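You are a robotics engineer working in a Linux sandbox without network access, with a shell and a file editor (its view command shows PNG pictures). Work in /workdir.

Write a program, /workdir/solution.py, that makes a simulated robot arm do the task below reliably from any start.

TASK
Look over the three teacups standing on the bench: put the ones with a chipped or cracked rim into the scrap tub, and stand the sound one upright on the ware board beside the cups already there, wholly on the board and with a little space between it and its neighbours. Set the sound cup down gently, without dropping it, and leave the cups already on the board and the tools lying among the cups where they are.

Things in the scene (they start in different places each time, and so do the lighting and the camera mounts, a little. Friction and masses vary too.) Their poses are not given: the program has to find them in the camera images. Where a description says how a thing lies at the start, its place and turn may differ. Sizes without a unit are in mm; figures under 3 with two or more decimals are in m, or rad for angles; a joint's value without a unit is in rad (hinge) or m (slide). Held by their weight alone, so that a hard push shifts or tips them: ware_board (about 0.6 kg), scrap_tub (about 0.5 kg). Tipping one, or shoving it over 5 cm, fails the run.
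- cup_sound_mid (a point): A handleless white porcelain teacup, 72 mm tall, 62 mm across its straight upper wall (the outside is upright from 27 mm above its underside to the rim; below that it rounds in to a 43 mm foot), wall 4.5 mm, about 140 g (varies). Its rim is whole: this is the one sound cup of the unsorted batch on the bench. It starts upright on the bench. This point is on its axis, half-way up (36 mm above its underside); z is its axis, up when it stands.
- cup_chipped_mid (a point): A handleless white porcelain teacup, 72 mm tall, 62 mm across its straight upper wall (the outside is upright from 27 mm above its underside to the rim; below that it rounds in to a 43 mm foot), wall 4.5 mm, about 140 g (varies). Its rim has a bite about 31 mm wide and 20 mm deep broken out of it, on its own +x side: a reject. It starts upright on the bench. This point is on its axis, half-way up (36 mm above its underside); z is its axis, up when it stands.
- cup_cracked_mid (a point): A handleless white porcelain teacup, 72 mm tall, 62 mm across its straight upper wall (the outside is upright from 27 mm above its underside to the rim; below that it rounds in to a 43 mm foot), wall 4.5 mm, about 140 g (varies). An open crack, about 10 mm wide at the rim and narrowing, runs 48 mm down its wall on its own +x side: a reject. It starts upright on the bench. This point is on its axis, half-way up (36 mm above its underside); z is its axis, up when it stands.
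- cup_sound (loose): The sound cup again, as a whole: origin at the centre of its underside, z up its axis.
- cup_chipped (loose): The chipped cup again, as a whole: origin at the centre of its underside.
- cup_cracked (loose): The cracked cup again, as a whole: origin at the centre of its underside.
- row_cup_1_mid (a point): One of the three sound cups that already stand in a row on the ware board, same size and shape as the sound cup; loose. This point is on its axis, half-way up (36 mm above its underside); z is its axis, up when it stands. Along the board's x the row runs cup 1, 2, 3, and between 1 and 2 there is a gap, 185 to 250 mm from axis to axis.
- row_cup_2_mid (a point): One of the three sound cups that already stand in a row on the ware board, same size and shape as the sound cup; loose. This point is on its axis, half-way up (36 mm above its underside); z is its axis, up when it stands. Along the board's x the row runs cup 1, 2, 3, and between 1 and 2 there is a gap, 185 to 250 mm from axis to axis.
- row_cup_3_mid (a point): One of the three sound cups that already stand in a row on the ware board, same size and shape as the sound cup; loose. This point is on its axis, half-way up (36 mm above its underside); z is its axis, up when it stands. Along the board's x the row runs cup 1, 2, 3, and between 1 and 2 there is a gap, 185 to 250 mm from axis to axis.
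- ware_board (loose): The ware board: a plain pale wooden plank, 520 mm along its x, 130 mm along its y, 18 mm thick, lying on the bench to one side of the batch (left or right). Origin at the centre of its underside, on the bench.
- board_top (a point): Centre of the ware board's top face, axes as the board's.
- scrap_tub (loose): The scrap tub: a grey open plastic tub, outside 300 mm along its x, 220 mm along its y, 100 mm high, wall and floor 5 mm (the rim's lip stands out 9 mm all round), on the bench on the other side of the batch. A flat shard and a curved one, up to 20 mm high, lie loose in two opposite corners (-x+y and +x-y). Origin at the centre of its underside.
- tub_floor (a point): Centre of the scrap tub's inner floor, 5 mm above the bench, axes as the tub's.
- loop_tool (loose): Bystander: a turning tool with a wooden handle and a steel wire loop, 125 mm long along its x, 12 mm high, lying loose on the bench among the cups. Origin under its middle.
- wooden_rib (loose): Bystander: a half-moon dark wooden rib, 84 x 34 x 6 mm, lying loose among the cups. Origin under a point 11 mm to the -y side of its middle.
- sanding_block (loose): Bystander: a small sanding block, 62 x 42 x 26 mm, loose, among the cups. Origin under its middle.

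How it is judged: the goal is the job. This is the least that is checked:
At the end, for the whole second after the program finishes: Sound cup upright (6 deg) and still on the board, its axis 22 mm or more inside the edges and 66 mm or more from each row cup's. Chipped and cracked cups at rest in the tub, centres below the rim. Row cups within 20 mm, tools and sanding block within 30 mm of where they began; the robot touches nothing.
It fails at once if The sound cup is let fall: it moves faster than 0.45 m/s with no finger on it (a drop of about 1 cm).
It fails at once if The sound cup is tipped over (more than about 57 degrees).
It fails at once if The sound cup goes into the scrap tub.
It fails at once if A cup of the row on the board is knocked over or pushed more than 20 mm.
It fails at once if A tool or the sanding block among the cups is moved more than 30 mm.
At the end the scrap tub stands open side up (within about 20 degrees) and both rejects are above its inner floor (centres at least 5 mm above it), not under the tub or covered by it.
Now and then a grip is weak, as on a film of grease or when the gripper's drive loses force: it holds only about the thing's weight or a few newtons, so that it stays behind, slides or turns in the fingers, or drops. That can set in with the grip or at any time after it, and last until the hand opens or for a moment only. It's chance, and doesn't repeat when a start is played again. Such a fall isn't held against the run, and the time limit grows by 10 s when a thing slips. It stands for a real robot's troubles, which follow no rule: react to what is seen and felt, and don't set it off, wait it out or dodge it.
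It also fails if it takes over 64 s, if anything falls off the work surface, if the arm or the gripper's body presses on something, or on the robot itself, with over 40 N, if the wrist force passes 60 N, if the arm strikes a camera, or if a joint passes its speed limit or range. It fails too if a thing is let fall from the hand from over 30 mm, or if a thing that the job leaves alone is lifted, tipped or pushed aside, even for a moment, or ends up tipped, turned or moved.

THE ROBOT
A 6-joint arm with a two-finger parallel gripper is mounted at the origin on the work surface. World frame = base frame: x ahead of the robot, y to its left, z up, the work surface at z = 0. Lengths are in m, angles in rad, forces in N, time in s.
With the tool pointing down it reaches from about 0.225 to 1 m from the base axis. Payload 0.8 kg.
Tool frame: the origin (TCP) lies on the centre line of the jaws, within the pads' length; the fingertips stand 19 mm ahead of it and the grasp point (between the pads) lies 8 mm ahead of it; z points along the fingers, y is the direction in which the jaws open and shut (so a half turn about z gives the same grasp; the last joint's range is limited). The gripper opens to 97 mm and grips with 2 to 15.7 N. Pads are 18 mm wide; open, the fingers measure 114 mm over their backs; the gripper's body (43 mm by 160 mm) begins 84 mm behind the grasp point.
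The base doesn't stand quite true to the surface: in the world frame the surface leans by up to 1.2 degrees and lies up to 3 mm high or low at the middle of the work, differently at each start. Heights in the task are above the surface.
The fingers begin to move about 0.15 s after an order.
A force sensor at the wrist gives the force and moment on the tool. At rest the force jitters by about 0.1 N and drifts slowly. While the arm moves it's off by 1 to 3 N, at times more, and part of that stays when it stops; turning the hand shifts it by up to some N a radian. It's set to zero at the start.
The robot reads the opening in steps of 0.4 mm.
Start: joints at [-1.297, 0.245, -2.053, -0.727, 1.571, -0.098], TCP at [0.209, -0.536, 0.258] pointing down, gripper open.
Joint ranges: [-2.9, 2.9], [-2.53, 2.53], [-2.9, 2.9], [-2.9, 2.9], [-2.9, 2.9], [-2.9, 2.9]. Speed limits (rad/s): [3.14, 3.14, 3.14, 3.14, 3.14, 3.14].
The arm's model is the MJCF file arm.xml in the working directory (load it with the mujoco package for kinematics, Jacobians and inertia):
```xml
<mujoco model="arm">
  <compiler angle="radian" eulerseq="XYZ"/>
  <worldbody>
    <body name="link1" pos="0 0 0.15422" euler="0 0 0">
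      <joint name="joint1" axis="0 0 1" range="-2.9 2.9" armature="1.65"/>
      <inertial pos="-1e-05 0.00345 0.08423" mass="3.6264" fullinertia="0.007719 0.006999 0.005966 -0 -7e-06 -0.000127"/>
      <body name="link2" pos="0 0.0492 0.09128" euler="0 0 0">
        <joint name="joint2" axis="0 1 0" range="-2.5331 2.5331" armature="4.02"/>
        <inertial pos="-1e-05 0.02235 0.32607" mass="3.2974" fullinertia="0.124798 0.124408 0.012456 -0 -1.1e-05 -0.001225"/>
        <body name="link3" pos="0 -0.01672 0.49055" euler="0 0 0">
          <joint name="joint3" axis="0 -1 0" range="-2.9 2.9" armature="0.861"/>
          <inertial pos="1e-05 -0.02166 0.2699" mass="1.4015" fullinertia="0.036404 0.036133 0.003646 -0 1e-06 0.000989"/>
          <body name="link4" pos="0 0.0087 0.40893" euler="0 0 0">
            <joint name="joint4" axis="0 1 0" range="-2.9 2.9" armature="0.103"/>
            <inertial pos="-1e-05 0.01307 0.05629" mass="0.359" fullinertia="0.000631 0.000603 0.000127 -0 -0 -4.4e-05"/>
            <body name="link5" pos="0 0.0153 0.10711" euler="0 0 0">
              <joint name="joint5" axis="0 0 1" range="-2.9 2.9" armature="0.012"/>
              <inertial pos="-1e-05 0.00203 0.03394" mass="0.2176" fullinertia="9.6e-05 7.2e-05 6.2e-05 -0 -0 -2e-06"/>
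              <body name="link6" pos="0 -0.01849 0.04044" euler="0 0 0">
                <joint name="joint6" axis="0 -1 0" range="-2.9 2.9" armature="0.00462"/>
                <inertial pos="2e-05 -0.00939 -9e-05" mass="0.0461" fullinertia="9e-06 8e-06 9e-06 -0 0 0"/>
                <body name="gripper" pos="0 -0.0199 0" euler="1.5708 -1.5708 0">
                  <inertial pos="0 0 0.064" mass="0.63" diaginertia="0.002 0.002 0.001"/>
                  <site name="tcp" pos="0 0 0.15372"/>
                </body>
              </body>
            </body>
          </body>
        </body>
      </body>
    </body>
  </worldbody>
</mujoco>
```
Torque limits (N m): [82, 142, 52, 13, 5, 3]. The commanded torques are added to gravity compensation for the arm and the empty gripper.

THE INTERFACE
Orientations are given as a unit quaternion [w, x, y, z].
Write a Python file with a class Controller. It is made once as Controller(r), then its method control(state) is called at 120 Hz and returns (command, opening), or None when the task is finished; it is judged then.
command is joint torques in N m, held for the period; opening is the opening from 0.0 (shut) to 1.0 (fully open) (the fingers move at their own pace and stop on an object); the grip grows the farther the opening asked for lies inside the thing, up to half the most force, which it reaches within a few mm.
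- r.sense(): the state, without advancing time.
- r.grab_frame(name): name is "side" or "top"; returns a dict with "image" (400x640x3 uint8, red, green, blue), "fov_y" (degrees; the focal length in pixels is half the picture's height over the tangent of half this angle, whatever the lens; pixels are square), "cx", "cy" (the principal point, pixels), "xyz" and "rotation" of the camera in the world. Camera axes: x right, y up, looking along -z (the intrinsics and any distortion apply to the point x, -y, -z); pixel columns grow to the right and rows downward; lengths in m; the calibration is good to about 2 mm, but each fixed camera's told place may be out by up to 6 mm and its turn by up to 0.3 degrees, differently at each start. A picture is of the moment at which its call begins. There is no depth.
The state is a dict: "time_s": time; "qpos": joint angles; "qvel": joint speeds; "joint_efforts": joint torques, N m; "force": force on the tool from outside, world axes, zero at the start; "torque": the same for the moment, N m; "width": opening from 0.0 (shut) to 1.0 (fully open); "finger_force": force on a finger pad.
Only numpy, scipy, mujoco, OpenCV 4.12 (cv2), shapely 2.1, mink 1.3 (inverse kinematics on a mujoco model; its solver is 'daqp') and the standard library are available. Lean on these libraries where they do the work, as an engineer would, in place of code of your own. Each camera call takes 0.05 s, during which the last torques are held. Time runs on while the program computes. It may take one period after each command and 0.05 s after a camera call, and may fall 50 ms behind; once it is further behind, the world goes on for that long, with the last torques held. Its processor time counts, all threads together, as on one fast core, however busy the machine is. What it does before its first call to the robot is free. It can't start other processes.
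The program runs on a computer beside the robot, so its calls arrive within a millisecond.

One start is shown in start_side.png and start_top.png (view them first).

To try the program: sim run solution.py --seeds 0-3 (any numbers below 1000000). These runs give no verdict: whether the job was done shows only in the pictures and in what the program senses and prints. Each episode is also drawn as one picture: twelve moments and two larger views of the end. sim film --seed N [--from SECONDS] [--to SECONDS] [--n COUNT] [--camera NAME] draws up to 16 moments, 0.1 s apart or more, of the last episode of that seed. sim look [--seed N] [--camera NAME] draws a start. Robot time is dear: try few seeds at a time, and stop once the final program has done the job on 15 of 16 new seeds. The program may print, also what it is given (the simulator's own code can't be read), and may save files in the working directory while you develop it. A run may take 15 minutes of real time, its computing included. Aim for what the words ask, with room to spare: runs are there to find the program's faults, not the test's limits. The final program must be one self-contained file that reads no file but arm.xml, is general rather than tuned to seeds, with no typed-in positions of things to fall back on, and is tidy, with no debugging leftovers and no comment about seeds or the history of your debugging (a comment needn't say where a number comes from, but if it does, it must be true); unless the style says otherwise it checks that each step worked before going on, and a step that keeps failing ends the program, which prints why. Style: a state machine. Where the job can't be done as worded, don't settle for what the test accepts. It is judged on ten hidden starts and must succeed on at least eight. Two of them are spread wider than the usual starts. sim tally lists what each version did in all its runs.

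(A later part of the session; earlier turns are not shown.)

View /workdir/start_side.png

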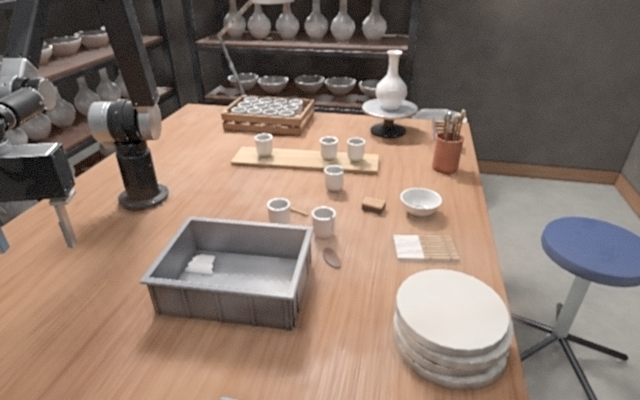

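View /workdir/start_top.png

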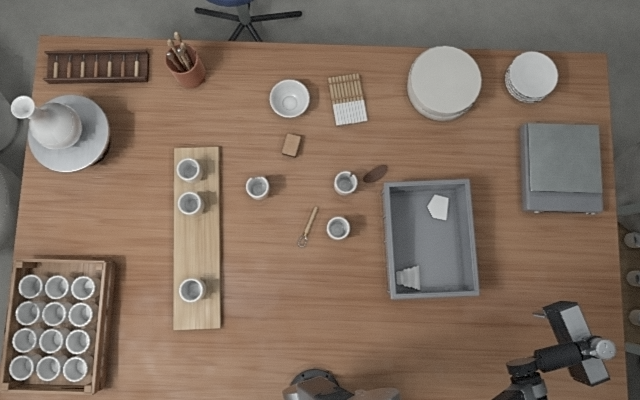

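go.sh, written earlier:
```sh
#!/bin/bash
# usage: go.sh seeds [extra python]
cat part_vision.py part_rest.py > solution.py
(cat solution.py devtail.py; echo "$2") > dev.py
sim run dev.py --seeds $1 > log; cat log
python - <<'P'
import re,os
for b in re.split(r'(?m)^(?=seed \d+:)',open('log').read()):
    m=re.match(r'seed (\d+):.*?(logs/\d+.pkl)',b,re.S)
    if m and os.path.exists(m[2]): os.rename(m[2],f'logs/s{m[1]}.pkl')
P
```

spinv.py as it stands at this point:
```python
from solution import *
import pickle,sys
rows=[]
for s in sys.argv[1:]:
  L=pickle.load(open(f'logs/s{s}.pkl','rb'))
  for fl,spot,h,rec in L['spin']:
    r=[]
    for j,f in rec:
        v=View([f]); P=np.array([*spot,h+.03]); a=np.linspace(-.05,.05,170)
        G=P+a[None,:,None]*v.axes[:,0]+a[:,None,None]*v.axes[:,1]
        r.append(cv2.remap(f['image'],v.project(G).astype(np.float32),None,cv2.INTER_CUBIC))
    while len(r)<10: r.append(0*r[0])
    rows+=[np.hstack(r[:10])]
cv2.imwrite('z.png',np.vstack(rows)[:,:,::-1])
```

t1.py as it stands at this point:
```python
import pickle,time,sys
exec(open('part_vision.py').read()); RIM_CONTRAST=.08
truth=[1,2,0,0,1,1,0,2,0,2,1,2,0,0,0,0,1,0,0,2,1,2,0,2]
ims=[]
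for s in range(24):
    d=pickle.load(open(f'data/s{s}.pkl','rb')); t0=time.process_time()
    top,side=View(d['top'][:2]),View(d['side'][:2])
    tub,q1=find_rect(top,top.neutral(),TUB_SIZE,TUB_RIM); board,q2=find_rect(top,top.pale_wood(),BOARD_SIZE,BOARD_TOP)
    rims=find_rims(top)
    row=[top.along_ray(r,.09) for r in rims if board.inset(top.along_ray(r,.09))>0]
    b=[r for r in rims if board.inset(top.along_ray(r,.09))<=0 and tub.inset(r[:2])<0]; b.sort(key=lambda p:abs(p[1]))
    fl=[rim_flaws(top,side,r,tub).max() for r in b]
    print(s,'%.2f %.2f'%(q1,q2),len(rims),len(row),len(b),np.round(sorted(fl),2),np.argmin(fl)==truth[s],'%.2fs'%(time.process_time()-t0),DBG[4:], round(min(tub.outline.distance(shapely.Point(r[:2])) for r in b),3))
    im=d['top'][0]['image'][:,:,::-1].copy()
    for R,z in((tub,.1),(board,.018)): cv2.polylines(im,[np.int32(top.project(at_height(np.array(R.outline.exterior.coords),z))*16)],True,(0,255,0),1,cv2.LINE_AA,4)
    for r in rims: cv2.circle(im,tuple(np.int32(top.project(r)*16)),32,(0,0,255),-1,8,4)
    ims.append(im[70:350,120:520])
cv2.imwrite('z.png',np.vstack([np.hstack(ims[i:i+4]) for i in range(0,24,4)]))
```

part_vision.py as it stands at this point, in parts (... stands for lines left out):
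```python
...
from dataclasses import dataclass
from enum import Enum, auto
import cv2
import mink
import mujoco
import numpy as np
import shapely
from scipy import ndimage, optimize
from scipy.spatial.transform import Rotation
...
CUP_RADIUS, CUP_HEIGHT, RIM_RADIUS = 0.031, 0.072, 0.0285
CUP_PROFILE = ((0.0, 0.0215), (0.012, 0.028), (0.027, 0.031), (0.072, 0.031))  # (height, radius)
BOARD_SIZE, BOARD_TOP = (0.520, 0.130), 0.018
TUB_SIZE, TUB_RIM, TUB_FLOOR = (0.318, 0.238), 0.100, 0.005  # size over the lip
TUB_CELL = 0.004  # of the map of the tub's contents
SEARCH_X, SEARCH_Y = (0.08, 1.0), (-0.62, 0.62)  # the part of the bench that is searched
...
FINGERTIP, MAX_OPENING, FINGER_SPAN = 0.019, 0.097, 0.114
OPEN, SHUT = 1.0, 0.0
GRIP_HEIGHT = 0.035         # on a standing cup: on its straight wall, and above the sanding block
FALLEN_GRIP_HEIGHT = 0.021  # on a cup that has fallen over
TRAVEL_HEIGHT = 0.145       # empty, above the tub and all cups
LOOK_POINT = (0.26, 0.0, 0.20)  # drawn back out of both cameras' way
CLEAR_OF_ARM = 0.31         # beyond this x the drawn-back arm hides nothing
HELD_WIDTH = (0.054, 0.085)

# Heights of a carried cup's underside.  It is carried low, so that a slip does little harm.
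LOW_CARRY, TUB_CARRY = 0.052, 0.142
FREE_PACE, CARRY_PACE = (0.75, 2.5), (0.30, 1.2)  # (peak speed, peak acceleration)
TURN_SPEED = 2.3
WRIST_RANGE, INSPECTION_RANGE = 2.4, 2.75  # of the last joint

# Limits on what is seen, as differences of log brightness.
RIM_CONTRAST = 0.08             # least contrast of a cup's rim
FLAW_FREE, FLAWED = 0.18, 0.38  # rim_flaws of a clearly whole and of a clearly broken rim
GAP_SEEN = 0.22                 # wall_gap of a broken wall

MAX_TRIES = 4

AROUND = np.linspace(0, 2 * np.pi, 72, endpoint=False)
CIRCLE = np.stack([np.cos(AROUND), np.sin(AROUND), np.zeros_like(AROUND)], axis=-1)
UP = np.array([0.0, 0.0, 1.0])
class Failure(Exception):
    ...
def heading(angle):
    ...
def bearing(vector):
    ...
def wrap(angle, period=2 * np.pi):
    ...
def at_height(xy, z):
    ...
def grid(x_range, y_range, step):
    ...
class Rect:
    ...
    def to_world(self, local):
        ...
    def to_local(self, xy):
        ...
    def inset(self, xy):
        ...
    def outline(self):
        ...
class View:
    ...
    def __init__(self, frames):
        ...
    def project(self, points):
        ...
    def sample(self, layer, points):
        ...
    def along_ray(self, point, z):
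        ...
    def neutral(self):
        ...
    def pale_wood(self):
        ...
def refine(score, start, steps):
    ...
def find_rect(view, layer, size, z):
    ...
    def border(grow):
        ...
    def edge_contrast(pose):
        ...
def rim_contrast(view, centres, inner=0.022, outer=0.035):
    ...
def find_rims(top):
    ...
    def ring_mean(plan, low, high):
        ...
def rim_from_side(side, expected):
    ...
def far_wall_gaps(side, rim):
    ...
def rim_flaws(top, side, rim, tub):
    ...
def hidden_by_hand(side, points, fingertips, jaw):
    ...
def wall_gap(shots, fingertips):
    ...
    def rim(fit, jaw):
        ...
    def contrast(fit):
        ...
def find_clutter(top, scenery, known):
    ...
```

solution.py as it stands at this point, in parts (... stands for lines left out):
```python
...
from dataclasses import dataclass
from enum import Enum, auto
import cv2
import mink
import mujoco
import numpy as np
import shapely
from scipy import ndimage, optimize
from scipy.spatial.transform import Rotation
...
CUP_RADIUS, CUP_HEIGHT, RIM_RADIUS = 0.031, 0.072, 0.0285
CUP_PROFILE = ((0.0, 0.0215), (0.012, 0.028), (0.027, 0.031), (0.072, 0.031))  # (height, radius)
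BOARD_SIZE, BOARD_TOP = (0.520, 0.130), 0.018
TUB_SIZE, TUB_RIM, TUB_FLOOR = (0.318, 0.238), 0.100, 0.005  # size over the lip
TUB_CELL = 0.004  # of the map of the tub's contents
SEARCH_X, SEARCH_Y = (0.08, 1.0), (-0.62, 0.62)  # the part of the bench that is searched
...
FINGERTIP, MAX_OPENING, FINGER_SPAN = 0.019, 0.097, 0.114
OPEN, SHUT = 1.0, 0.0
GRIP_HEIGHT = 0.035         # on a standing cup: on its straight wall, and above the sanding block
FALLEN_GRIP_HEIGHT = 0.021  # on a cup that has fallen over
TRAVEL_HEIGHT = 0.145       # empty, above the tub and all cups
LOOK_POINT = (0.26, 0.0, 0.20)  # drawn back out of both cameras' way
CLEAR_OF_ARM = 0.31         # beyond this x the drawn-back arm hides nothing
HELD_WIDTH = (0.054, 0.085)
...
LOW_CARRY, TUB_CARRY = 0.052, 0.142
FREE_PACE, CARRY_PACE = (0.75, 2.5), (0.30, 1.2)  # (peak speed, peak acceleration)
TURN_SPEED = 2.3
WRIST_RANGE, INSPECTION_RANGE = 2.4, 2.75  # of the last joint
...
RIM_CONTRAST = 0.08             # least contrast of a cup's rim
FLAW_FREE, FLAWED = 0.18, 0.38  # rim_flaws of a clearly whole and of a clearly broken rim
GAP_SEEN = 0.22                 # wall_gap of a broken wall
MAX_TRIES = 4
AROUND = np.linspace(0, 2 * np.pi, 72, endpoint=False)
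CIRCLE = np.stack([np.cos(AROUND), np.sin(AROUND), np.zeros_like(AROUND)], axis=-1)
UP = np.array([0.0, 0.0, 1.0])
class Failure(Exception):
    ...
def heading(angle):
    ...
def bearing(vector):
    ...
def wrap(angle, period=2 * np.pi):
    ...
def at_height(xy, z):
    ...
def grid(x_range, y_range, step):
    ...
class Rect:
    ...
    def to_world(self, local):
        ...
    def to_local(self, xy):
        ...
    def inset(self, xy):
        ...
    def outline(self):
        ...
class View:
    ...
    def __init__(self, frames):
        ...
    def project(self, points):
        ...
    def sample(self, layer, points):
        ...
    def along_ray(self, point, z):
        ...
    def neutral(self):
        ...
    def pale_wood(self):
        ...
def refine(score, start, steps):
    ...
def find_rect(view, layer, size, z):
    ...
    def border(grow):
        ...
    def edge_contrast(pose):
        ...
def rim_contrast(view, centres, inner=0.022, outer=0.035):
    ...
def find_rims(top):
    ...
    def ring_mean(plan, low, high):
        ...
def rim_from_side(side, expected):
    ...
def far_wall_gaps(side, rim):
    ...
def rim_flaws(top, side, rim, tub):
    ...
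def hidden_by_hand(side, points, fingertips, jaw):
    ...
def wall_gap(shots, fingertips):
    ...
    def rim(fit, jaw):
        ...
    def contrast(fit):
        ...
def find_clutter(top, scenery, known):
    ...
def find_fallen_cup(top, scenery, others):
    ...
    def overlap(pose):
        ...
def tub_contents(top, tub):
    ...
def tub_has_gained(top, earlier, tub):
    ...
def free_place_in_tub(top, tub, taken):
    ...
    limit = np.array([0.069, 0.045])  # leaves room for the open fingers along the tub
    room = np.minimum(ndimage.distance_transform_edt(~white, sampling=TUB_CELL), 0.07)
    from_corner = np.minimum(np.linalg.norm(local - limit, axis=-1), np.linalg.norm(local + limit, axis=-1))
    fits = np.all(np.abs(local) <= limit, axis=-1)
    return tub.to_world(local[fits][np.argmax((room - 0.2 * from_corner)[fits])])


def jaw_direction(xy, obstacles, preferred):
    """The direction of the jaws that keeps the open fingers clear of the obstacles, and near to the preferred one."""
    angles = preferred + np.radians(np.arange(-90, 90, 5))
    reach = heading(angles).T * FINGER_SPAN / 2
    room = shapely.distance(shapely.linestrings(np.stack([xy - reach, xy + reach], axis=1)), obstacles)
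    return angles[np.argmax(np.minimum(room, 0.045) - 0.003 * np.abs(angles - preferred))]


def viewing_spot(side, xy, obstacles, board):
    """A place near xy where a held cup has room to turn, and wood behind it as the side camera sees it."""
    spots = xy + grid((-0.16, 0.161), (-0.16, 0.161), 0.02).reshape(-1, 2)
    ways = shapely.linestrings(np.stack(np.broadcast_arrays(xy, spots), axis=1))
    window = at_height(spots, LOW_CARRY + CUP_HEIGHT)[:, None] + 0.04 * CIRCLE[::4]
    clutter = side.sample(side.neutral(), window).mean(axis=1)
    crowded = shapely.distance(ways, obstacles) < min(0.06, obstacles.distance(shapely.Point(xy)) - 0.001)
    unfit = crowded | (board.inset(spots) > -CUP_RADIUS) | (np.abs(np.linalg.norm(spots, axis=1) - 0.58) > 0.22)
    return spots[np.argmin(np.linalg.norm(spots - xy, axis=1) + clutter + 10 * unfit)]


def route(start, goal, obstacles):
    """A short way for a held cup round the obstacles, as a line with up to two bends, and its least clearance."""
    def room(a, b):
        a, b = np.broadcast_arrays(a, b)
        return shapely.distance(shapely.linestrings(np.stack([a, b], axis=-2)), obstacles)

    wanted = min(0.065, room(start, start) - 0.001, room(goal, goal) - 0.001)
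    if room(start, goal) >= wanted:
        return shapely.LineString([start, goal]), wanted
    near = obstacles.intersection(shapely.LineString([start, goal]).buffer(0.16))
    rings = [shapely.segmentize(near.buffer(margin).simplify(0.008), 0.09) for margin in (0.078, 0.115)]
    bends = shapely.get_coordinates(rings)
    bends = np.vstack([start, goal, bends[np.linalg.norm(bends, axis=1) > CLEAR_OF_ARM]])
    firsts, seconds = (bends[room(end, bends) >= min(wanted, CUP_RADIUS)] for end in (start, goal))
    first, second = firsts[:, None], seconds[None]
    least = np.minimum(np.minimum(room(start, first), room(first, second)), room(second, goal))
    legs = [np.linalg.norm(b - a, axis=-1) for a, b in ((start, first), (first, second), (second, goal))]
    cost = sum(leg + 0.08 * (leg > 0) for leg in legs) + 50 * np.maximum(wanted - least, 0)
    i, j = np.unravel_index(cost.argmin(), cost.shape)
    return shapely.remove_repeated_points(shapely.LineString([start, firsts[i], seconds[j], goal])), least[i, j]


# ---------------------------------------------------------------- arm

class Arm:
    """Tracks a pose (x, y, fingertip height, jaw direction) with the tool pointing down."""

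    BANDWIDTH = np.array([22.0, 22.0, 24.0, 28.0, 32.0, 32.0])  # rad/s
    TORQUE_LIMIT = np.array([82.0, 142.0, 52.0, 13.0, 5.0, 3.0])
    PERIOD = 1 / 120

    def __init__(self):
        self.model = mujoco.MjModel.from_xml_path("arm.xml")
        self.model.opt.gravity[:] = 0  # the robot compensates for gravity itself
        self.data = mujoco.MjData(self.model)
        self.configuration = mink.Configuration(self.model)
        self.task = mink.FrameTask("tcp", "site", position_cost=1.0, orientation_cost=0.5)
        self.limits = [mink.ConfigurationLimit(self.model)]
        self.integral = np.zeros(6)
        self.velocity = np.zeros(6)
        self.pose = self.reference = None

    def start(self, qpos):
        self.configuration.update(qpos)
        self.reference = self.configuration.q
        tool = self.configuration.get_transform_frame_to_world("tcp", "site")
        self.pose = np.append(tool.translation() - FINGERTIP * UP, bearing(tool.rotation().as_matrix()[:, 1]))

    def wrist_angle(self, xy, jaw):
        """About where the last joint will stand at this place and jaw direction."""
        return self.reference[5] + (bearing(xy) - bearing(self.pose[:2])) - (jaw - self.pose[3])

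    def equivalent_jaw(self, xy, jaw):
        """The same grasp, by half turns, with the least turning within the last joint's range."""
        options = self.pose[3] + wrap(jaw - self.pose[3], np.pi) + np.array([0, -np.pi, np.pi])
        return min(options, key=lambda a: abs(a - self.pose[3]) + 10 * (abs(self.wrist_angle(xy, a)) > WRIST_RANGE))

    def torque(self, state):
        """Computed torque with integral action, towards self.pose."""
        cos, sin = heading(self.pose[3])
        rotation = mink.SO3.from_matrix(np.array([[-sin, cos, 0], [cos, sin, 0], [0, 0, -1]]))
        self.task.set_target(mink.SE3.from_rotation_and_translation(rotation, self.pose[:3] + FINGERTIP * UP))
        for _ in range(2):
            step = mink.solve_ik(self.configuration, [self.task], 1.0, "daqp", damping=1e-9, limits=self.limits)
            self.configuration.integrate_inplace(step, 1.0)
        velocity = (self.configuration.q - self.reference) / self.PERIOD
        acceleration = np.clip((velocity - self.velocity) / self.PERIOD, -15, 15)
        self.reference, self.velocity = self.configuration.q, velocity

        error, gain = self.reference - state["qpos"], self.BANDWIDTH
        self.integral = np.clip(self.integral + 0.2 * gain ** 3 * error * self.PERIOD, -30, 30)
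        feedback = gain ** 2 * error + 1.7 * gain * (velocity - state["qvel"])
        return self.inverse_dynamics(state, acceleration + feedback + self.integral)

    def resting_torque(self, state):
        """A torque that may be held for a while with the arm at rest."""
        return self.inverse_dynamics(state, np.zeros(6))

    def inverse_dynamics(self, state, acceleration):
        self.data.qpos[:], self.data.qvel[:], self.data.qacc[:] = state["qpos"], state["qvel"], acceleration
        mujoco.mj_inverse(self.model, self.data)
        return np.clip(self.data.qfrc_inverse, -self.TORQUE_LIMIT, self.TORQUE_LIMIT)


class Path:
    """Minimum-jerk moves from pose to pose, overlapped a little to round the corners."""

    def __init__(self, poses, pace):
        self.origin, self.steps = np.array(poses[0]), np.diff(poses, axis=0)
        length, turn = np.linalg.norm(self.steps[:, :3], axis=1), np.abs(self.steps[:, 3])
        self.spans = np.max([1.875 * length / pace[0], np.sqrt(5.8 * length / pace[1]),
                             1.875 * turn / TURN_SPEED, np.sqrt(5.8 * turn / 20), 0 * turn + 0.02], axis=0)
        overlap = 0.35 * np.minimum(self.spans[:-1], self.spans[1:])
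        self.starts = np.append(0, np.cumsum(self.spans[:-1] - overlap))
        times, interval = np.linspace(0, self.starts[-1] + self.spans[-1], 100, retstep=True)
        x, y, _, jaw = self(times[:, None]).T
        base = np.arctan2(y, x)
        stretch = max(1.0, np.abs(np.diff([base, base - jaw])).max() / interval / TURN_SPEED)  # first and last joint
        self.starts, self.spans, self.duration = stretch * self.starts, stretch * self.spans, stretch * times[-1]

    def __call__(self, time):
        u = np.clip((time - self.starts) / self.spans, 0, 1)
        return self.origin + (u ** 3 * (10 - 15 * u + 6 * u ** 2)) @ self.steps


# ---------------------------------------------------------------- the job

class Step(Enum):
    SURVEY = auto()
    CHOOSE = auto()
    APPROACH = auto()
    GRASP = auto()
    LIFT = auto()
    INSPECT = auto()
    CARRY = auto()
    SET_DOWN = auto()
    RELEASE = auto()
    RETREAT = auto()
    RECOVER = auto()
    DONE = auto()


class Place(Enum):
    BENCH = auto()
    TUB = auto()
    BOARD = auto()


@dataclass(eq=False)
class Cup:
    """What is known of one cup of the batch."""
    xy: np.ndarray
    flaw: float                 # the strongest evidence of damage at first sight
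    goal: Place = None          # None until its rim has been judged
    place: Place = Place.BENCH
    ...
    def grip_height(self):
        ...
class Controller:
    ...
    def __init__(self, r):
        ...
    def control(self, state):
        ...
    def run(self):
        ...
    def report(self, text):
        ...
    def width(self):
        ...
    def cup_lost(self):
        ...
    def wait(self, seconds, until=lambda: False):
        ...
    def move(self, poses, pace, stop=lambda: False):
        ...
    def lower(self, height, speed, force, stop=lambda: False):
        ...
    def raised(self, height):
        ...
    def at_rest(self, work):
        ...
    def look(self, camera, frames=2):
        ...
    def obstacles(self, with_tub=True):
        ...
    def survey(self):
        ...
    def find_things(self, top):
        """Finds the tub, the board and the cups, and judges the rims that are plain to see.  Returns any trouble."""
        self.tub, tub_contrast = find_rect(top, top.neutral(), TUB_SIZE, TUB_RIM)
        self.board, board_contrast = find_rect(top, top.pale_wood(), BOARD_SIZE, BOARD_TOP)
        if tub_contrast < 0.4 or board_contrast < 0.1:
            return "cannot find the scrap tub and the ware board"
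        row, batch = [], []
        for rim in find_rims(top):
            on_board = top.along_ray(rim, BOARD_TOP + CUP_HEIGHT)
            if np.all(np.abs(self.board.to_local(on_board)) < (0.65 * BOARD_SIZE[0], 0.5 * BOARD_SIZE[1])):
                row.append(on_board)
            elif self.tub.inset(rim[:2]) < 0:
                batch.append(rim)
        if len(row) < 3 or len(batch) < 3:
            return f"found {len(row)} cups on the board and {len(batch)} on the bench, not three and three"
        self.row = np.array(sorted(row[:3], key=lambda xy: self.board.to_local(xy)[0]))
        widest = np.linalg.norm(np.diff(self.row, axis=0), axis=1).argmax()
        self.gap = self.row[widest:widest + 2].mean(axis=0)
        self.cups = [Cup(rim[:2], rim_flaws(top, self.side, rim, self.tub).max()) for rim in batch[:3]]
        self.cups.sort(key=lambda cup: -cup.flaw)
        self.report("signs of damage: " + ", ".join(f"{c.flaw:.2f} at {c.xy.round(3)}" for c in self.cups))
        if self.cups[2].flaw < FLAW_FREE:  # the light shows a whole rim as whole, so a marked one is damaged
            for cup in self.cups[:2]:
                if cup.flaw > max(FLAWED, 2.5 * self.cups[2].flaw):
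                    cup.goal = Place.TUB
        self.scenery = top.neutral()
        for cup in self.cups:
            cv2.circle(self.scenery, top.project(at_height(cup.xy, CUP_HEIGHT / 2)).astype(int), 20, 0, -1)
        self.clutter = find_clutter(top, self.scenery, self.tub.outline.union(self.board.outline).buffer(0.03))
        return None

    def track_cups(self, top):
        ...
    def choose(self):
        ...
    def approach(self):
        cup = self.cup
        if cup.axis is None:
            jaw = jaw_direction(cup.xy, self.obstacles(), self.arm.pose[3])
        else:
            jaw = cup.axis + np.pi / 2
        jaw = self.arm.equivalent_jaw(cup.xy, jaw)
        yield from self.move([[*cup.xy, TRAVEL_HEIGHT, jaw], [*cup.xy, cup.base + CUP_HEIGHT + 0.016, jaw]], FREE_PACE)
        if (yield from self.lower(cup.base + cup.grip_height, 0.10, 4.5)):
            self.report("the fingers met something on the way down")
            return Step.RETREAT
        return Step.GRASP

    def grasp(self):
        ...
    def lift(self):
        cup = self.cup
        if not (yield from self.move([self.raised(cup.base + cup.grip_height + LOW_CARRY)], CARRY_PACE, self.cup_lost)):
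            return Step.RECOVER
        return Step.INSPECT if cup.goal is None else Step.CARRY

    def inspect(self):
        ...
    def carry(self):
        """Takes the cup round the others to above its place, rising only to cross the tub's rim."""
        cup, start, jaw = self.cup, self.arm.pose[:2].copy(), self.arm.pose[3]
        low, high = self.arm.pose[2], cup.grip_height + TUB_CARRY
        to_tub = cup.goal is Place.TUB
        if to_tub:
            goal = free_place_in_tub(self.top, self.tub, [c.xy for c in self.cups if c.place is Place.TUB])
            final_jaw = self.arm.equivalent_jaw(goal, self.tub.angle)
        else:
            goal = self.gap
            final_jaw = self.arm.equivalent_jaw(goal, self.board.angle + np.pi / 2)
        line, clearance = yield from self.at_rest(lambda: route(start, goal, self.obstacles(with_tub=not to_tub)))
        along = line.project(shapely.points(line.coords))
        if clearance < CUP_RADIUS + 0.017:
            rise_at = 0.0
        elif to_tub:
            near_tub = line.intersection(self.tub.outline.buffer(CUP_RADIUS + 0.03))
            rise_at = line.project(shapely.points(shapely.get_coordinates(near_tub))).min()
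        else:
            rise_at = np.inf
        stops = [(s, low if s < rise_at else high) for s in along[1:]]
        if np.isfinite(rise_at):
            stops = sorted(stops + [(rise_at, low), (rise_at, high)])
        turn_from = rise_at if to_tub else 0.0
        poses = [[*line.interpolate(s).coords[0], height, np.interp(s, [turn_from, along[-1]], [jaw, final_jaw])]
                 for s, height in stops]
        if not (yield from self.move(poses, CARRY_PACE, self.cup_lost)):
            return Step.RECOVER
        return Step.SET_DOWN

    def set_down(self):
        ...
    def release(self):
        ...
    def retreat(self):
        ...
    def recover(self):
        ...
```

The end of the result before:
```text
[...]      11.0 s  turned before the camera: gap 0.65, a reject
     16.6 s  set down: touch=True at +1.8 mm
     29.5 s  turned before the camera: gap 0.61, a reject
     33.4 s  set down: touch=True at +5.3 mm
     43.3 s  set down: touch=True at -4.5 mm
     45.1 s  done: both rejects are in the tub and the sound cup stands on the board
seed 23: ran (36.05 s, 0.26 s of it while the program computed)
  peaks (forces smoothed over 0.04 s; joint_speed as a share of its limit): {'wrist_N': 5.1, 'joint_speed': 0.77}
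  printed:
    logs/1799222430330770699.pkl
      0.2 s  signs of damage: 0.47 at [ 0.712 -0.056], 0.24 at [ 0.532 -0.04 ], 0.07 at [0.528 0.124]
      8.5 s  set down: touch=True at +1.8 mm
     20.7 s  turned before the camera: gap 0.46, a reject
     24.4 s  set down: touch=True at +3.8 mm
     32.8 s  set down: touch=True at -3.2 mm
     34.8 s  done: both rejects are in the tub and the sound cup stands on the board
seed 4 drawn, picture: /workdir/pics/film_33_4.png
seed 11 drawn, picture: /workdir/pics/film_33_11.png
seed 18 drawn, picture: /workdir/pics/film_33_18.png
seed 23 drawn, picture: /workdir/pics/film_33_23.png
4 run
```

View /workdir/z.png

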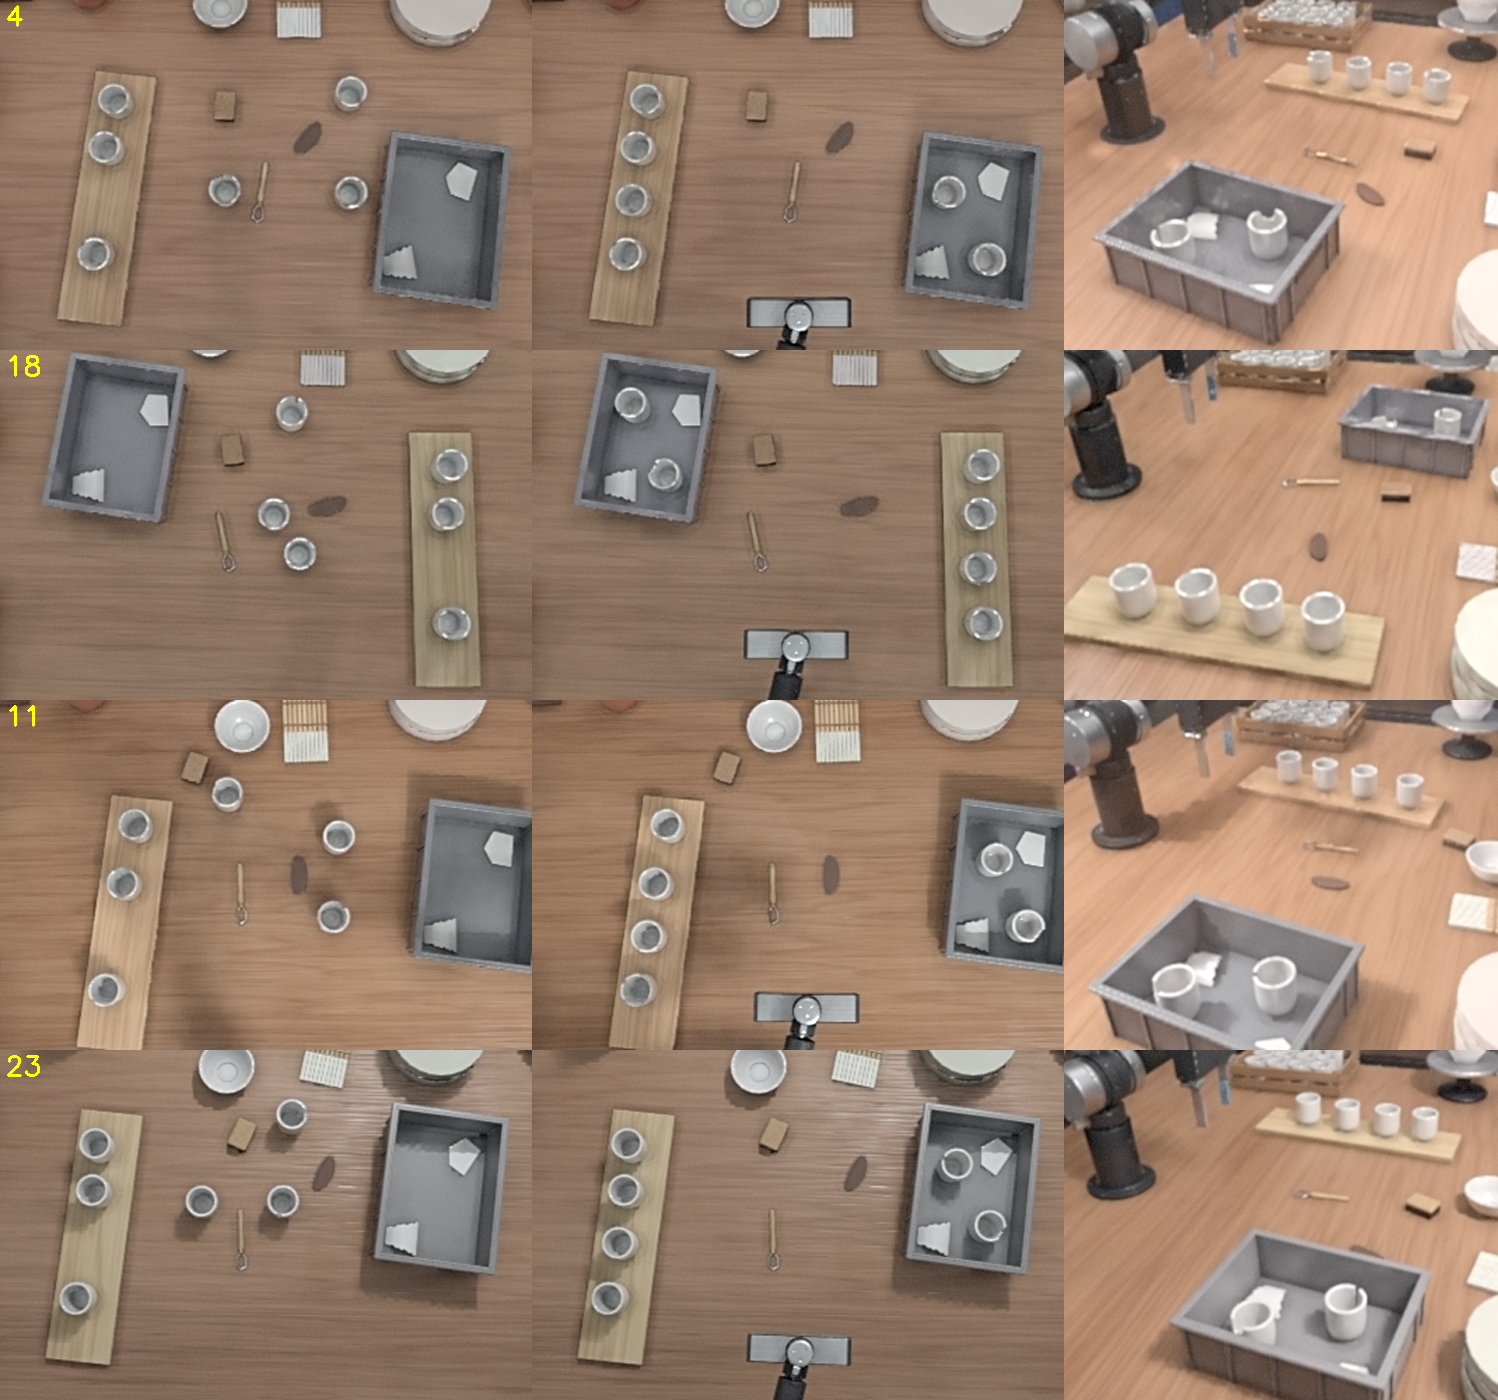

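```bash
cd /workdir; cat > inj.txt <<'E'
_D=Controller
class Controller(_D):
    t0=None; done=0
    def control(s,st):
        o=super().control(st)
        if o is None: return o
        ev=LOG['ev'][-1]; n=sum(e[1]=='carry' for e in LOG['ev'])
        if ev[1]=='carry' and (s.t0 is None or st['time_s']>s.t0+3):
            hi=s.cup.goal is Place.TUB and s.done==0 and s.arm.pose[2]>.125
            lo=s.cup.goal is Place.BOARD and s.done==1 and st['time_s']>ev[0]+.55
            if hi or lo: s.t0=st['time_s']; s.done+=1; print('inject',s.t0,s.arm.pose)
        if s.t0 is not None and st['time_s']<s.t0+.2: return o[0],max(o[1],st['width']+.02)
        return o
E
./go.sh 8,9 "$(cat inj.txt)"
```

```text
seed 8: ran (37.61 s, 0.45 s of it while the program computed)
  peaks (forces smoothed over 0.04 s; joint_speed as a share of its limit): {'wrist_N': 7.56, 'joint_speed': 0.77}
  printed:
    logs/1799222556645250408.pkl
      0.2 s  signs of damage: 0.74 at [ 0.613 -0.128], 0.38 at [0.665 0.068], 0.11 at [ 0.483 -0.019]
      8.3 s  set down: touch=True at +2.3 mm
     20.3 s  turned before the camera: gap 0.33, a reject
     24.6 s  set down: touch=True at +5.3 mm
     34.2 s  set down: touch=True at -0.7 mm
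     36.3 s  done: both rejects are in the tub and the sound cup stands on the board
seed 9: ran (37.94 s, 0.42 s of it while the program computed)
  peaks (forces smoothed over 0.04 s; joint_speed as a share of its limit): {'wrist_N': 4.8, 'joint_speed': 0.78}
  printed:
    logs/1799222556699180418.pkl
      0.2 s  signs of damage: 0.64 at [ 0.633 -0.011], 0.31 at [0.464 0.008], 0.11 at [0.612 0.117]
      9.0 s  set down: touch=True at -2.7 mm
     21.6 s  turned before the camera: gap 0.23, a reject
     25.3 s  set down: touch=True at -2.2 mm
     34.8 s  set down: touch=True at +8.7 mm
     36.6 s  done: both rejects are in the tub and the sound cup stands on the board
seed 8 drawn, picture: /workdir/pics/film_35_8.png
seed 9 drawn, picture: /workdir/pics/film_35_9.png
2 run
```

```bash
cd /workdir; sed -i 's/done/fired/g' inj.txt; cat > spl.py <<'E'
import pickle,numpy as np
def spins(s):
    L=pickle.load(open(f'logs/s{s}.pkl','rb')); ev=L['ev']+[(99,'')]
    for (t,n),(t2,n2) in zip(ev,ev[1:]):
        if n=='inspect' and n2!='recover':
            fr=[f for f in L['frames'] if t<=f[0]<=t2 and f[1]=='side']
            yield fr[0][2][:3],[(f[2][3],f[3]) for f in fr]
E
cat > spinv.py <<'E'
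from solution import *
from spl import spins
import sys
rows=[]
for s in sys.argv[1:]:
  for tips,rec in spins(s):
    r=[]; print(s,tips,wall_gap([(j,View([f])) for j,f in rec],tips))
    for j,f in rec:
        v=View([f]); P=tips+[0,0,.03]; a=np.linspace(-.05,.05,280)
        G=P+a[None,:,None]*v.axes[:,0]+a[:,None,None]*v.axes[:,1]
        r.append(cv2.remap(f['image'],v.project(G).astype(np.float32),None,cv2.INTER_CUBIC))
    while len(r)<12: r.append(0*r[0])
    rows+=[np.hstack(r[:6]),np.hstack(r[6:12])]
cv2.imwrite('z.png',np.vstack(rows)[:,:,::-1])
E
python spinv.py 8 9
```

View /workdir/z.png

```text
8 [0.66502884 0.06774989 0.087     ] 0.3309576213359833
9 [0.46441785 0.00766058 0.087     ] 0.2343594878911972
```

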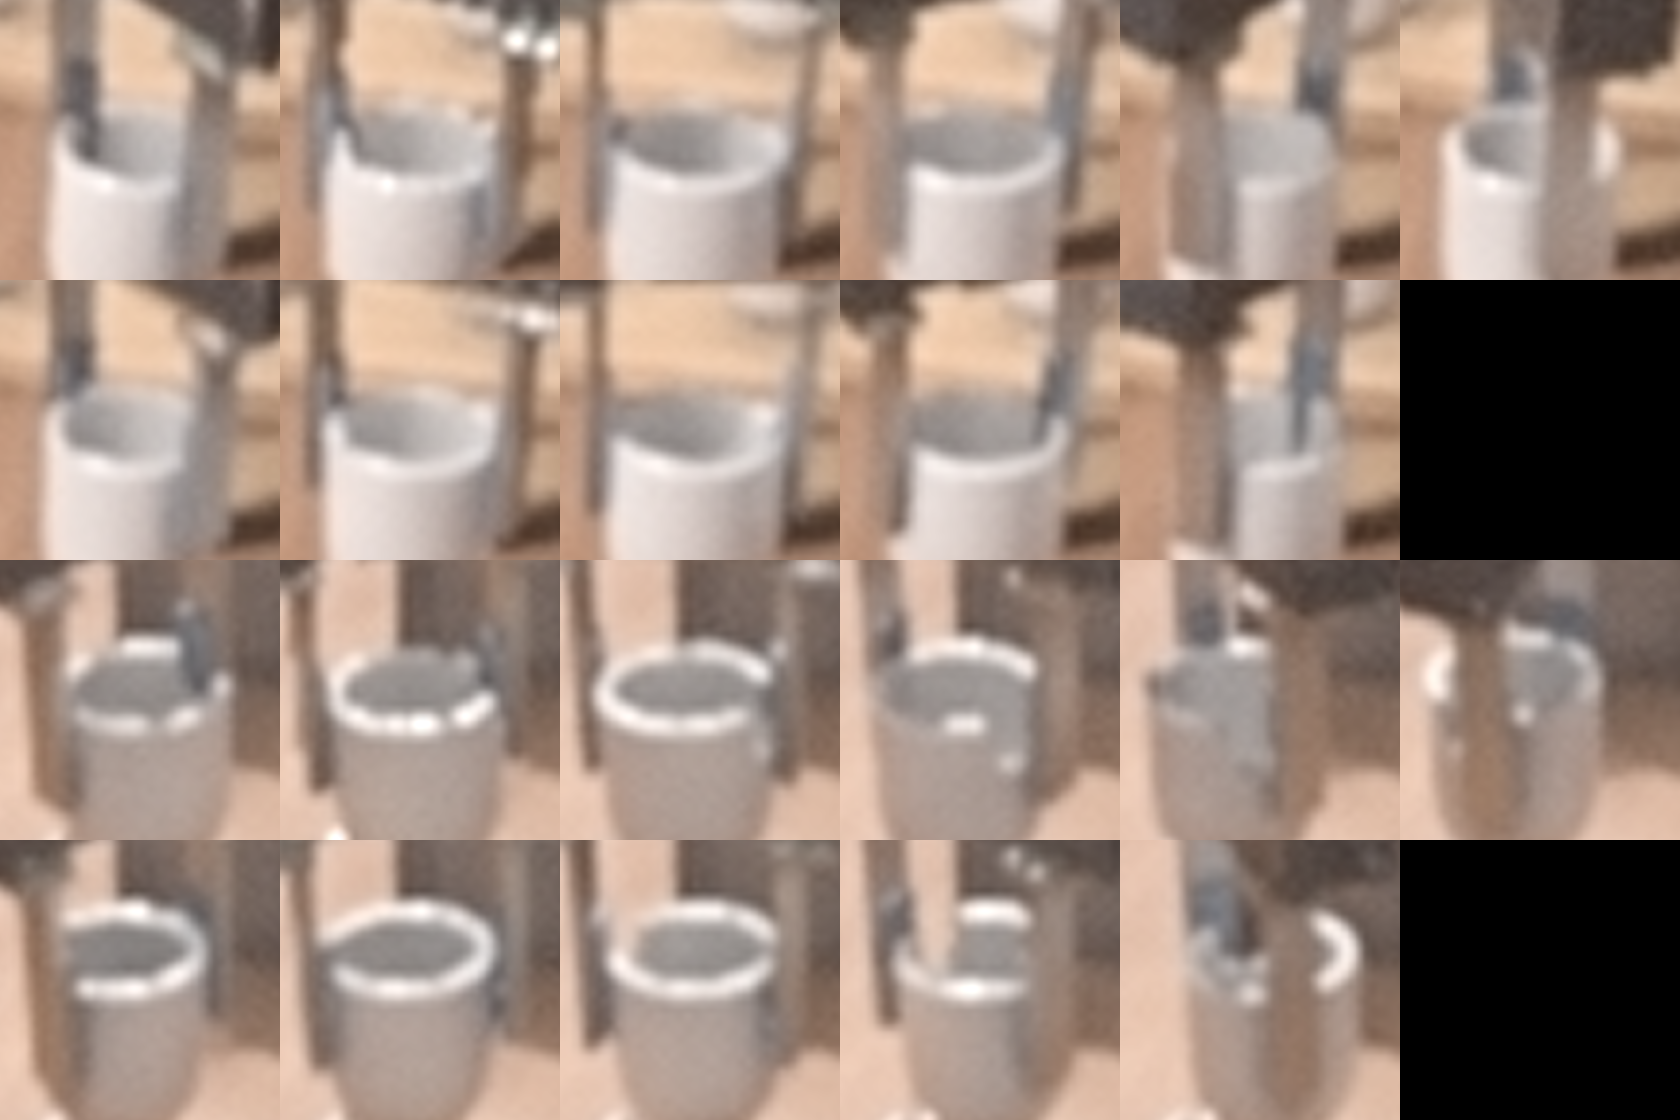

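```bash
cd /workdir; python - <<'E'
s=open('part_rest.py').read()
s=s.replace("""    flaw: float                 # the strongest evidence of damage at first sight
""","""    flaw: float                 # the strongest evidence of damage at first sight
    flaw_side: float            # its direction from the axis
""")
s=s.replace("""        self.cups = [Cup(rim[:2], rim_flaws(top, self.side, rim, self.tub).max()) for rim in batch[:3]]
""","""        for rim in batch[:3]:
            flaws = rim_flaws(top, self.side, rim, self.tub)
            self.cups.append(Cup(rim[:2], flaws.max(), AROUND[flaws.argmax()]))
""")
s=s.replace("""        if cup.axis is None:
            jaw = jaw_direction(cup.xy, self.obstacles(), self.arm.pose[3])
        else:
            jaw = cup.axis + np.pi / 2
""","""        if cup.axis is not None:
            jaw = cup.axis + np.pi / 2
        elif cup.goal is not Place.BOARD and cup.tries == 1:  # keep the fingers off the flaw, and the flaw in view
            jaw = jaw_direction(cup.xy, self.obstacles(), cup.flaw_side + np.pi / 2)
        else:
            jaw = jaw_direction(cup.xy, self.obstacles(), self.arm.pose[3])
""")
s=s.replace("np.minimum(room, 0.045) - 0.003 * np.abs(angles - preferred)","np.minimum(room, 0.035) - 0.005 * np.abs(angles - preferred)")
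open('part_rest.py','w').write(s)
v=open('part_vision.py').read().replace("GAP_SEEN = 0.22","GAP_SEEN = 0.16");open('part_vision.py','w').write(v)
E
cat > force2.txt <<'E'
def _ch(self,f=_C.choose):
    r=yield from f(self)
    if self.cup is not None and self.cup.goal is Place.BOARD and self.cup.tries==1 and r is not Step.DONE: self.cup.goal=None
    return r
_C.choose=_ch
E
./go.sh 9,12,13 "$(cat force2.txt inj.txt)"
```

```text
seed 9: ran (21.62 s, 0.82 s of it while the program computed)
  peaks (forces smoothed over 0.04 s; joint_speed as a share of its limit): {'wrist_N': 45.76, 'joint_speed': 0.77}
  printed:
    logs/1799222652308262475.pkl
      0.2 s  signs of damage: 0.64 at [ 0.633 -0.011], 0.31 at [0.464 0.008], 0.11 at [0.612 0.117]
    inject 5.675 [ 0.69261192  0.18192848  0.12637538 -3.40339204]
      6.2 s  the cup is not in the hand
     10.8 s  the fingers met something on the way down
     14.6 s  the fingers met something on the way down
     18.3 s  the fingers met something on the way down
     20.3 s  giving up in CHOOSE: the cup at [0.723 0.275] could not be moved in 4 tries
seed 12: ran (44.59 s, 0.63 s of it while the program computed)
  peaks (forces smoothed over 0.04 s; joint_speed as a share of its limit): {'wrist_N': 5.28, 'joint_speed': 0.77}
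  printed:
    logs/1799222652416315511.pkl
      0.2 s  signs of damage: 0.61 at [ 0.543 -0.147], 0.60 at [ 0.643 -0.151], 0.07 at [ 0.661 -0.017]
    inject 6.4583 [ 0.70521669  0.1443646   0.126094   -3.92699082]
      7.0 s  the cup is not in the hand
     17.6 s  set down: touch=True at -3.7 mm
     28.2 s  set down: touch=True at -4.7 mm
     39.5 s  turned before the camera: gap 0.03, sound
    inject 40.0417 [ 0.69716335 -0.04046817  0.087      -3.8039794 ]
     40.6 s  the cup is not in the hand
     43.3 s  giving up in CHOOSE: a cup that may be the sound one has fallen over
seed 13: ran (49.26 s, 0.59 s of it while the program computed)
  peaks (forces smoothed over 0.04 s; joint_speed as a share of its limit): {'wrist_N': 5.31, 'joint_speed': 0.77}
  printed:
    logs/1799222652390112166.pkl
      0.2 s  signs of damage: 0.48 at [0.652 0.145], 0.47 at [ 0.675 -0.136], 0.08 at [ 0.486 -0.089]
    inject 5.2167 [ 0.64538145  0.20254099  0.12665949 -1.74532925]
      5.8 s  the cup is not in the hand
     15.3 s  set down: touch=True at +1.8 mm
     26.0 s  set down: touch=True at +4.8 mm
     37.5 s  turned before the camera: gap 0.05, sound
    inject 38.0417 [ 0.46404002 -0.1191789   0.087      -3.43092677]
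     38.6 s  the cup is not in the hand
     46.0 s  set down: touch=True at -0.7 mm
     47.9 s  done: both rejects are in the tub and the sound cup stands on the board
seed 9 drawn, picture: /workdir/pics/film_38_9.png
seed 12 drawn, picture: /workdir/pics/film_38_12.png
seed 13 drawn, picture: /workdir/pics/film_38_13.png
3 run
```

```bash
cd /workdir; sim film --seed 9 --from 5.5 --to 11.5 --n 16 --camera side; sim film --seed 12 --from 39.9 --to 41.4 --n 16 --camera side; python - <<'E'
import pickle,cv2,numpy as np
ims=[]
for s,k in ((9,2),(9,4),(12,2),(12,-1),(13,2),(13,-3)):
    f=[x for x in pickle.load(open(f'logs/s{s}.pkl','rb'))['frames'] if x[1]=='top'][k]
    ims.append(cv2.resize(f[3]['image'][80:300,130:430,::-1],None,fx=1.8,fy=1.8,interpolation=cv2.INTER_CUBIC))
cv2.imwrite('z.png',np.vstack([np.hstack(ims[:3]),np.hstack(ims[3:])]))
E
```

View /workdir/z.png

```text
picture: /workdir/pics/part_0_9.png
picture: /workdir/pics/part_1_12.png
```

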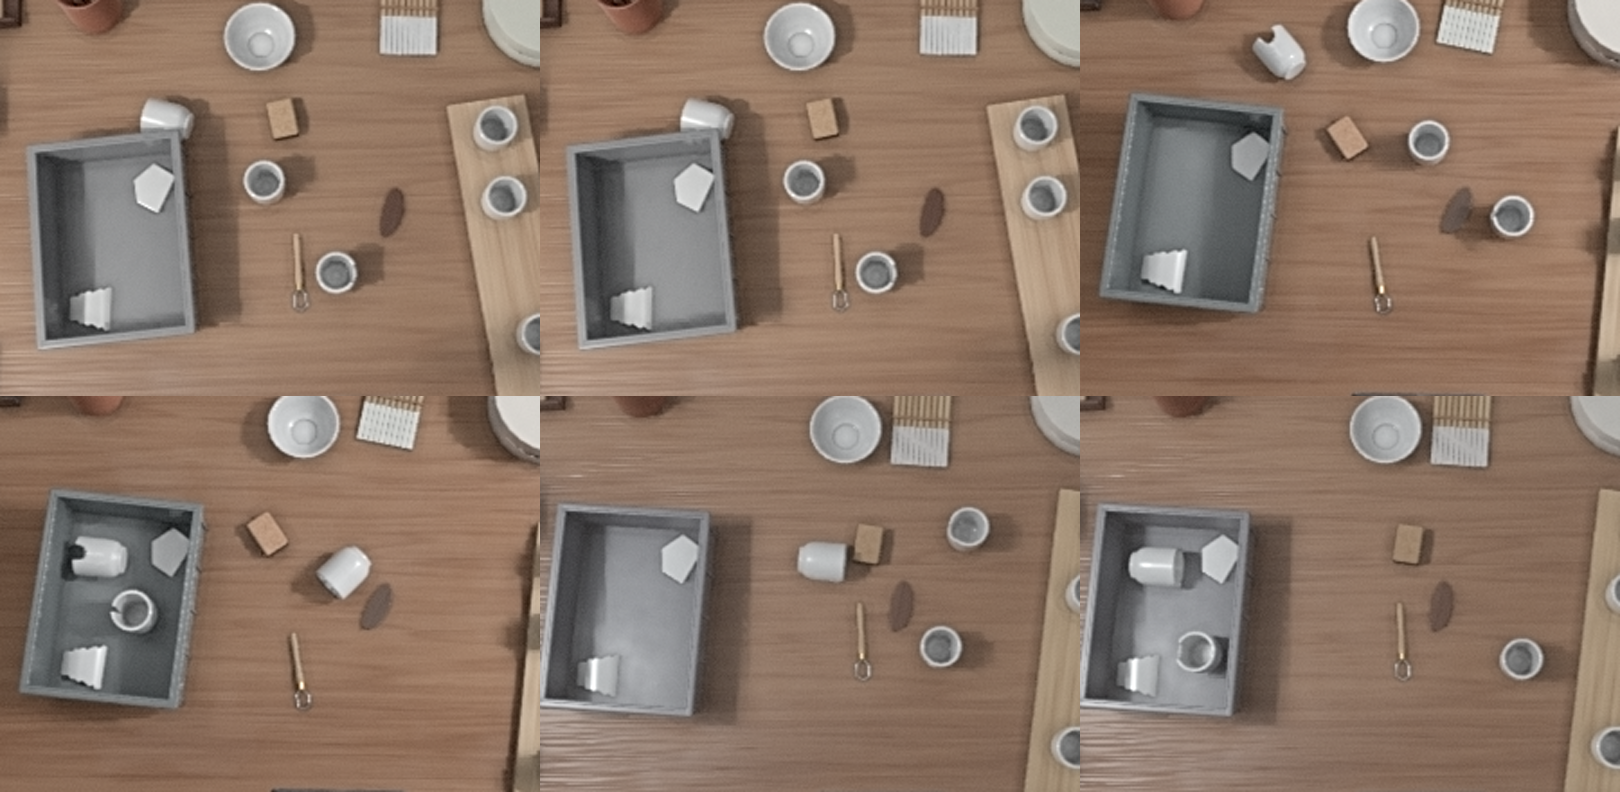

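```bash
cd /workdir; python - <<'E'
import pickle,glob,numpy as np
for f in sorted(glob.glob('logs/s*.pkl')):
    L=pickle.load(open(f,'rb'));T=np.array(L['t']);ev=L['ev']; o=[]
    for i,(t,n) in enumerate(ev):
        if n=='lift':
            t2=next(a for a,b in ev[i:] if b in('release','recover')); k=(T[:,0]>t)&(T[:,0]<t2)
            o.append('ff%.1f w%.0f-%.0f'%(T[k,21].min(),T[k,20].min(),T[k,20].max()))
    print(f,o)
s=open('part_rest.py').read()
a=s.index("def jaw_direction"); b=s.index("def viewing_spot")
s=s[:a]+'''def jaw_direction(xy, obstacles, preferred, step=np.radians(5)):
    """The direction of the jaws that keeps the open fingers clear of the obstacles, and near to the preferred one."""
    angles = preferred + np.arange(-np.pi / 2, np.pi / 2, step)
    reach = heading(angles).T * FINGER_SPAN / 2
    room = shapely.distance(shapely.linestrings(np.stack([xy - reach, xy + reach], axis=1)), obstacles)
    return angles[np.argmax(np.minimum(room, 0.03) - 0.005 * np.abs(angles - preferred))]


'''+s[b:]
s=s.replace("""        if cup.axis is not None:
            jaw = cup.axis + np.pi / 2
""","""        if cup.axis is not None:  # across a fallen cup, or else from end to end
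            jaw = jaw_direction(cup.xy, self.obstacles(), cup.axis + np.pi / 2, step=np.pi / 2)
""")
s=s.replace("[*cup.xy, cup.base + CUP_HEIGHT + 0.016, jaw]], FREE_PACE)","[*cup.xy, TUB_RIM + 0.012, jaw]], FREE_PACE)")
s=s.replace("cup.base + cup.grip_height, 0.10, 4.5)","cup.base + cup.grip_height, 0.10 if cup.tries == 1 else 0.05, 4.5)")
s=s.replace("""        if not (yield from self.move([self.raised(cup.base + cup.grip_height + LOW_CARRY)], CARRY_PACE, self.cup_lost)):
""","""        lifted = self.raised(cup.base + cup.grip_height + LOW_CARRY)
        lip, _ = shapely.get_coordinates(shapely.shortest_line(self.tub.outline, shapely.Point(cup.xy)))
        away = cup.xy - lip if np.any(cup.xy != lip) else cup.xy - self.tub.centre
        lifted[:2] += heading(bearing(away)) * max(0.045 - np.linalg.norm(cup.xy - lip), 0)  # out from under the lip
        if not (yield from self.move([lifted], CARRY_PACE, self.cup_lost)):
""")
s=s.replace("""        if not (yield from self.move(poses, CARRY_PACE, self.cup_lost)):
""","""        if not (yield from self.move(poses, CARRY_PACE if to_tub else GENTLE_PACE, self.cup_lost)):
""")
open('part_rest.py','w').write(s)
v=open('part_vision.py').read().replace("FREE_PACE, CARRY_PACE = (0.75, 2.5), (0.30, 1.2) ","FREE_PACE, CARRY_PACE, GENTLE_PACE = (0.75, 2.5), (0.30, 1.2), (0.20, 0.6) ");open('part_vision.py','w').write(v)
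E
./go.sh 9,14,15 "$(cat force2.txt inj.txt)"
```

```text
logs/s11.pkl ['ff7.7 w63-63', 'ff7.7 w62-64', 'ff7.7 w64-64']
logs/s12.pkl ['ff0.0 w40-67', 'ff7.8 w62-63', 'ff7.8 w62-62', 'ff0.0 w41-66']
logs/s13.pkl ['ff0.0 w41-66', 'ff7.7 w62-62', 'ff7.8 w63-63', 'ff0.0 w40-66', 'ff7.8 w64-64']
logs/s18.pkl ['ff7.8 w64-64', 'ff7.8 w64-64', 'ff7.8 w63-63']
logs/s23.pkl ['ff7.7 w63-63', 'ff7.8 w64-64', 'ff7.8 w64-64']
logs/s4.pkl ['ff7.8 w64-64', 'ff7.8 w63-63', 'ff7.6 w62-63']
logs/s5.pkl ['ff7.8 w64-64', 'ff7.2 w63-64', 'ff7.8 w64-64']
logs/s6.pkl ['ff7.8 w63-63', 'ff7.8 w63-63', 'ff7.8 w62-62']
logs/s7.pkl ['ff7.8 w64-64', 'ff7.8 w63-63', 'ff7.8 w64-64']
logs/s8.pkl ['ff7.8 w63-63', 'ff7.4 w62-63', 'ff7.8 w63-63']
logs/s9.pkl ['ff0.0 w41-65']
seed 9: ran (64.02 s, 0.59 s of it while the program computed)
  peaks (forces smoothed over 0.04 s; joint_speed as a share of its limit): {'wrist_N': 10.18, 'joint_speed': 0.78}
  printed:
    logs/1799222774674386523.pkl
      0.2 s  signs of damage: 0.64 at [ 0.633 -0.011], 0.31 at [0.464 0.008], 0.11 at [0.612 0.117]
    inject 5.8833 [ 0.69261192  0.18192848  0.12637538 -3.40339204]
      6.5 s  the cup is not in the hand
     17.0 s  set down: touch=True at +0.8 mm
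     29.0 s  turned before the camera: gap 0.78, a reject
     32.7 s  set down: touch=True at -1.7 mm
     45.4 s  turned before the camera: gap 0.08, sound
    inject 45.9167 [ 0.68696128  0.10974284  0.087      -4.25027881]
     49.9 s  set down: touch=True at +33.2 mm
     60.8 s  set down: touch=True at +0.5 mm
     62.6 s  done: both rejects are in the tub and the sound cup stands on the board
seed 14: ran (55.98 s, 0.6 s of it while the program computed)
  peaks (forces smoothed over 0.04 s; joint_speed as a share of its limit): {'wrist_N': 5.57, 'joint_speed': 0.77}
  printed:
    logs/1799222774663918390.pkl
      0.2 s  signs of damage: 1.24 at [0.592 0.078], 0.83 at [ 0.716 -0.047], 0.09 at [ 0.481 -0.018]
    inject 5.1 [ 0.5687115   0.12045416  0.12670993 -3.31612558]
      5.7 s  the cup is not in the hand
     16.7 s  set down: touch=True at -3.7 mm
     28.4 s  set down: touch=True at -5.2 mm
     40.8 s  turned before the camera: gap 0.05, sound
    inject 41.325 [ 0.42134934 -0.11905794  0.087      -4.66542609]
     41.9 s  the cup is not in the hand
     52.6 s  set down: touch=True at +1.2 mm
     54.6 s  done: both rejects are in the tub and the sound cup stands on the board
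seed 15: ran (49.76 s, 0.64 s of it while the program computed)
  peaks (forces smoothed over 0.04 s; joint_speed as a share of its limit): {'wrist_N': 4.04, 'joint_speed': 0.78}
  printed:
    logs/1799222774667167915.pkl
      0.2 s  signs of damage: 0.53 at [ 0.584 -0.039], 0.35 at [ 0.463 -0.121], 0.09 at [0.48  0.023]
    inject 5.4083 [ 0.53308871 -0.19509162  0.12514188 -2.70526034]
      6.0 s  the cup is not in the hand
     16.2 s  set down: touch=True at -3.2 mm
     29.2 s  turned before the camera: gap 0.83, a reject
     32.6 s  set down: touch=True at -2.7 mm
     44.4 s  turned before the camera: gap 0.10, sound
    inject 44.95 [0.47681944 0.04019175 0.087      0.9464421 ]
     45.5 s  the cup is not in the hand
     48.4 s  giving up in CHOOSE: a cup that may be the sound one has fallen over
seed 9 drawn, picture: /workdir/pics/film_41_9.png
seed 14 drawn, picture: /workdir/pics/film_41_14.png
seed 15 drawn, picture: /workdir/pics/film_41_15.png
3 run
```

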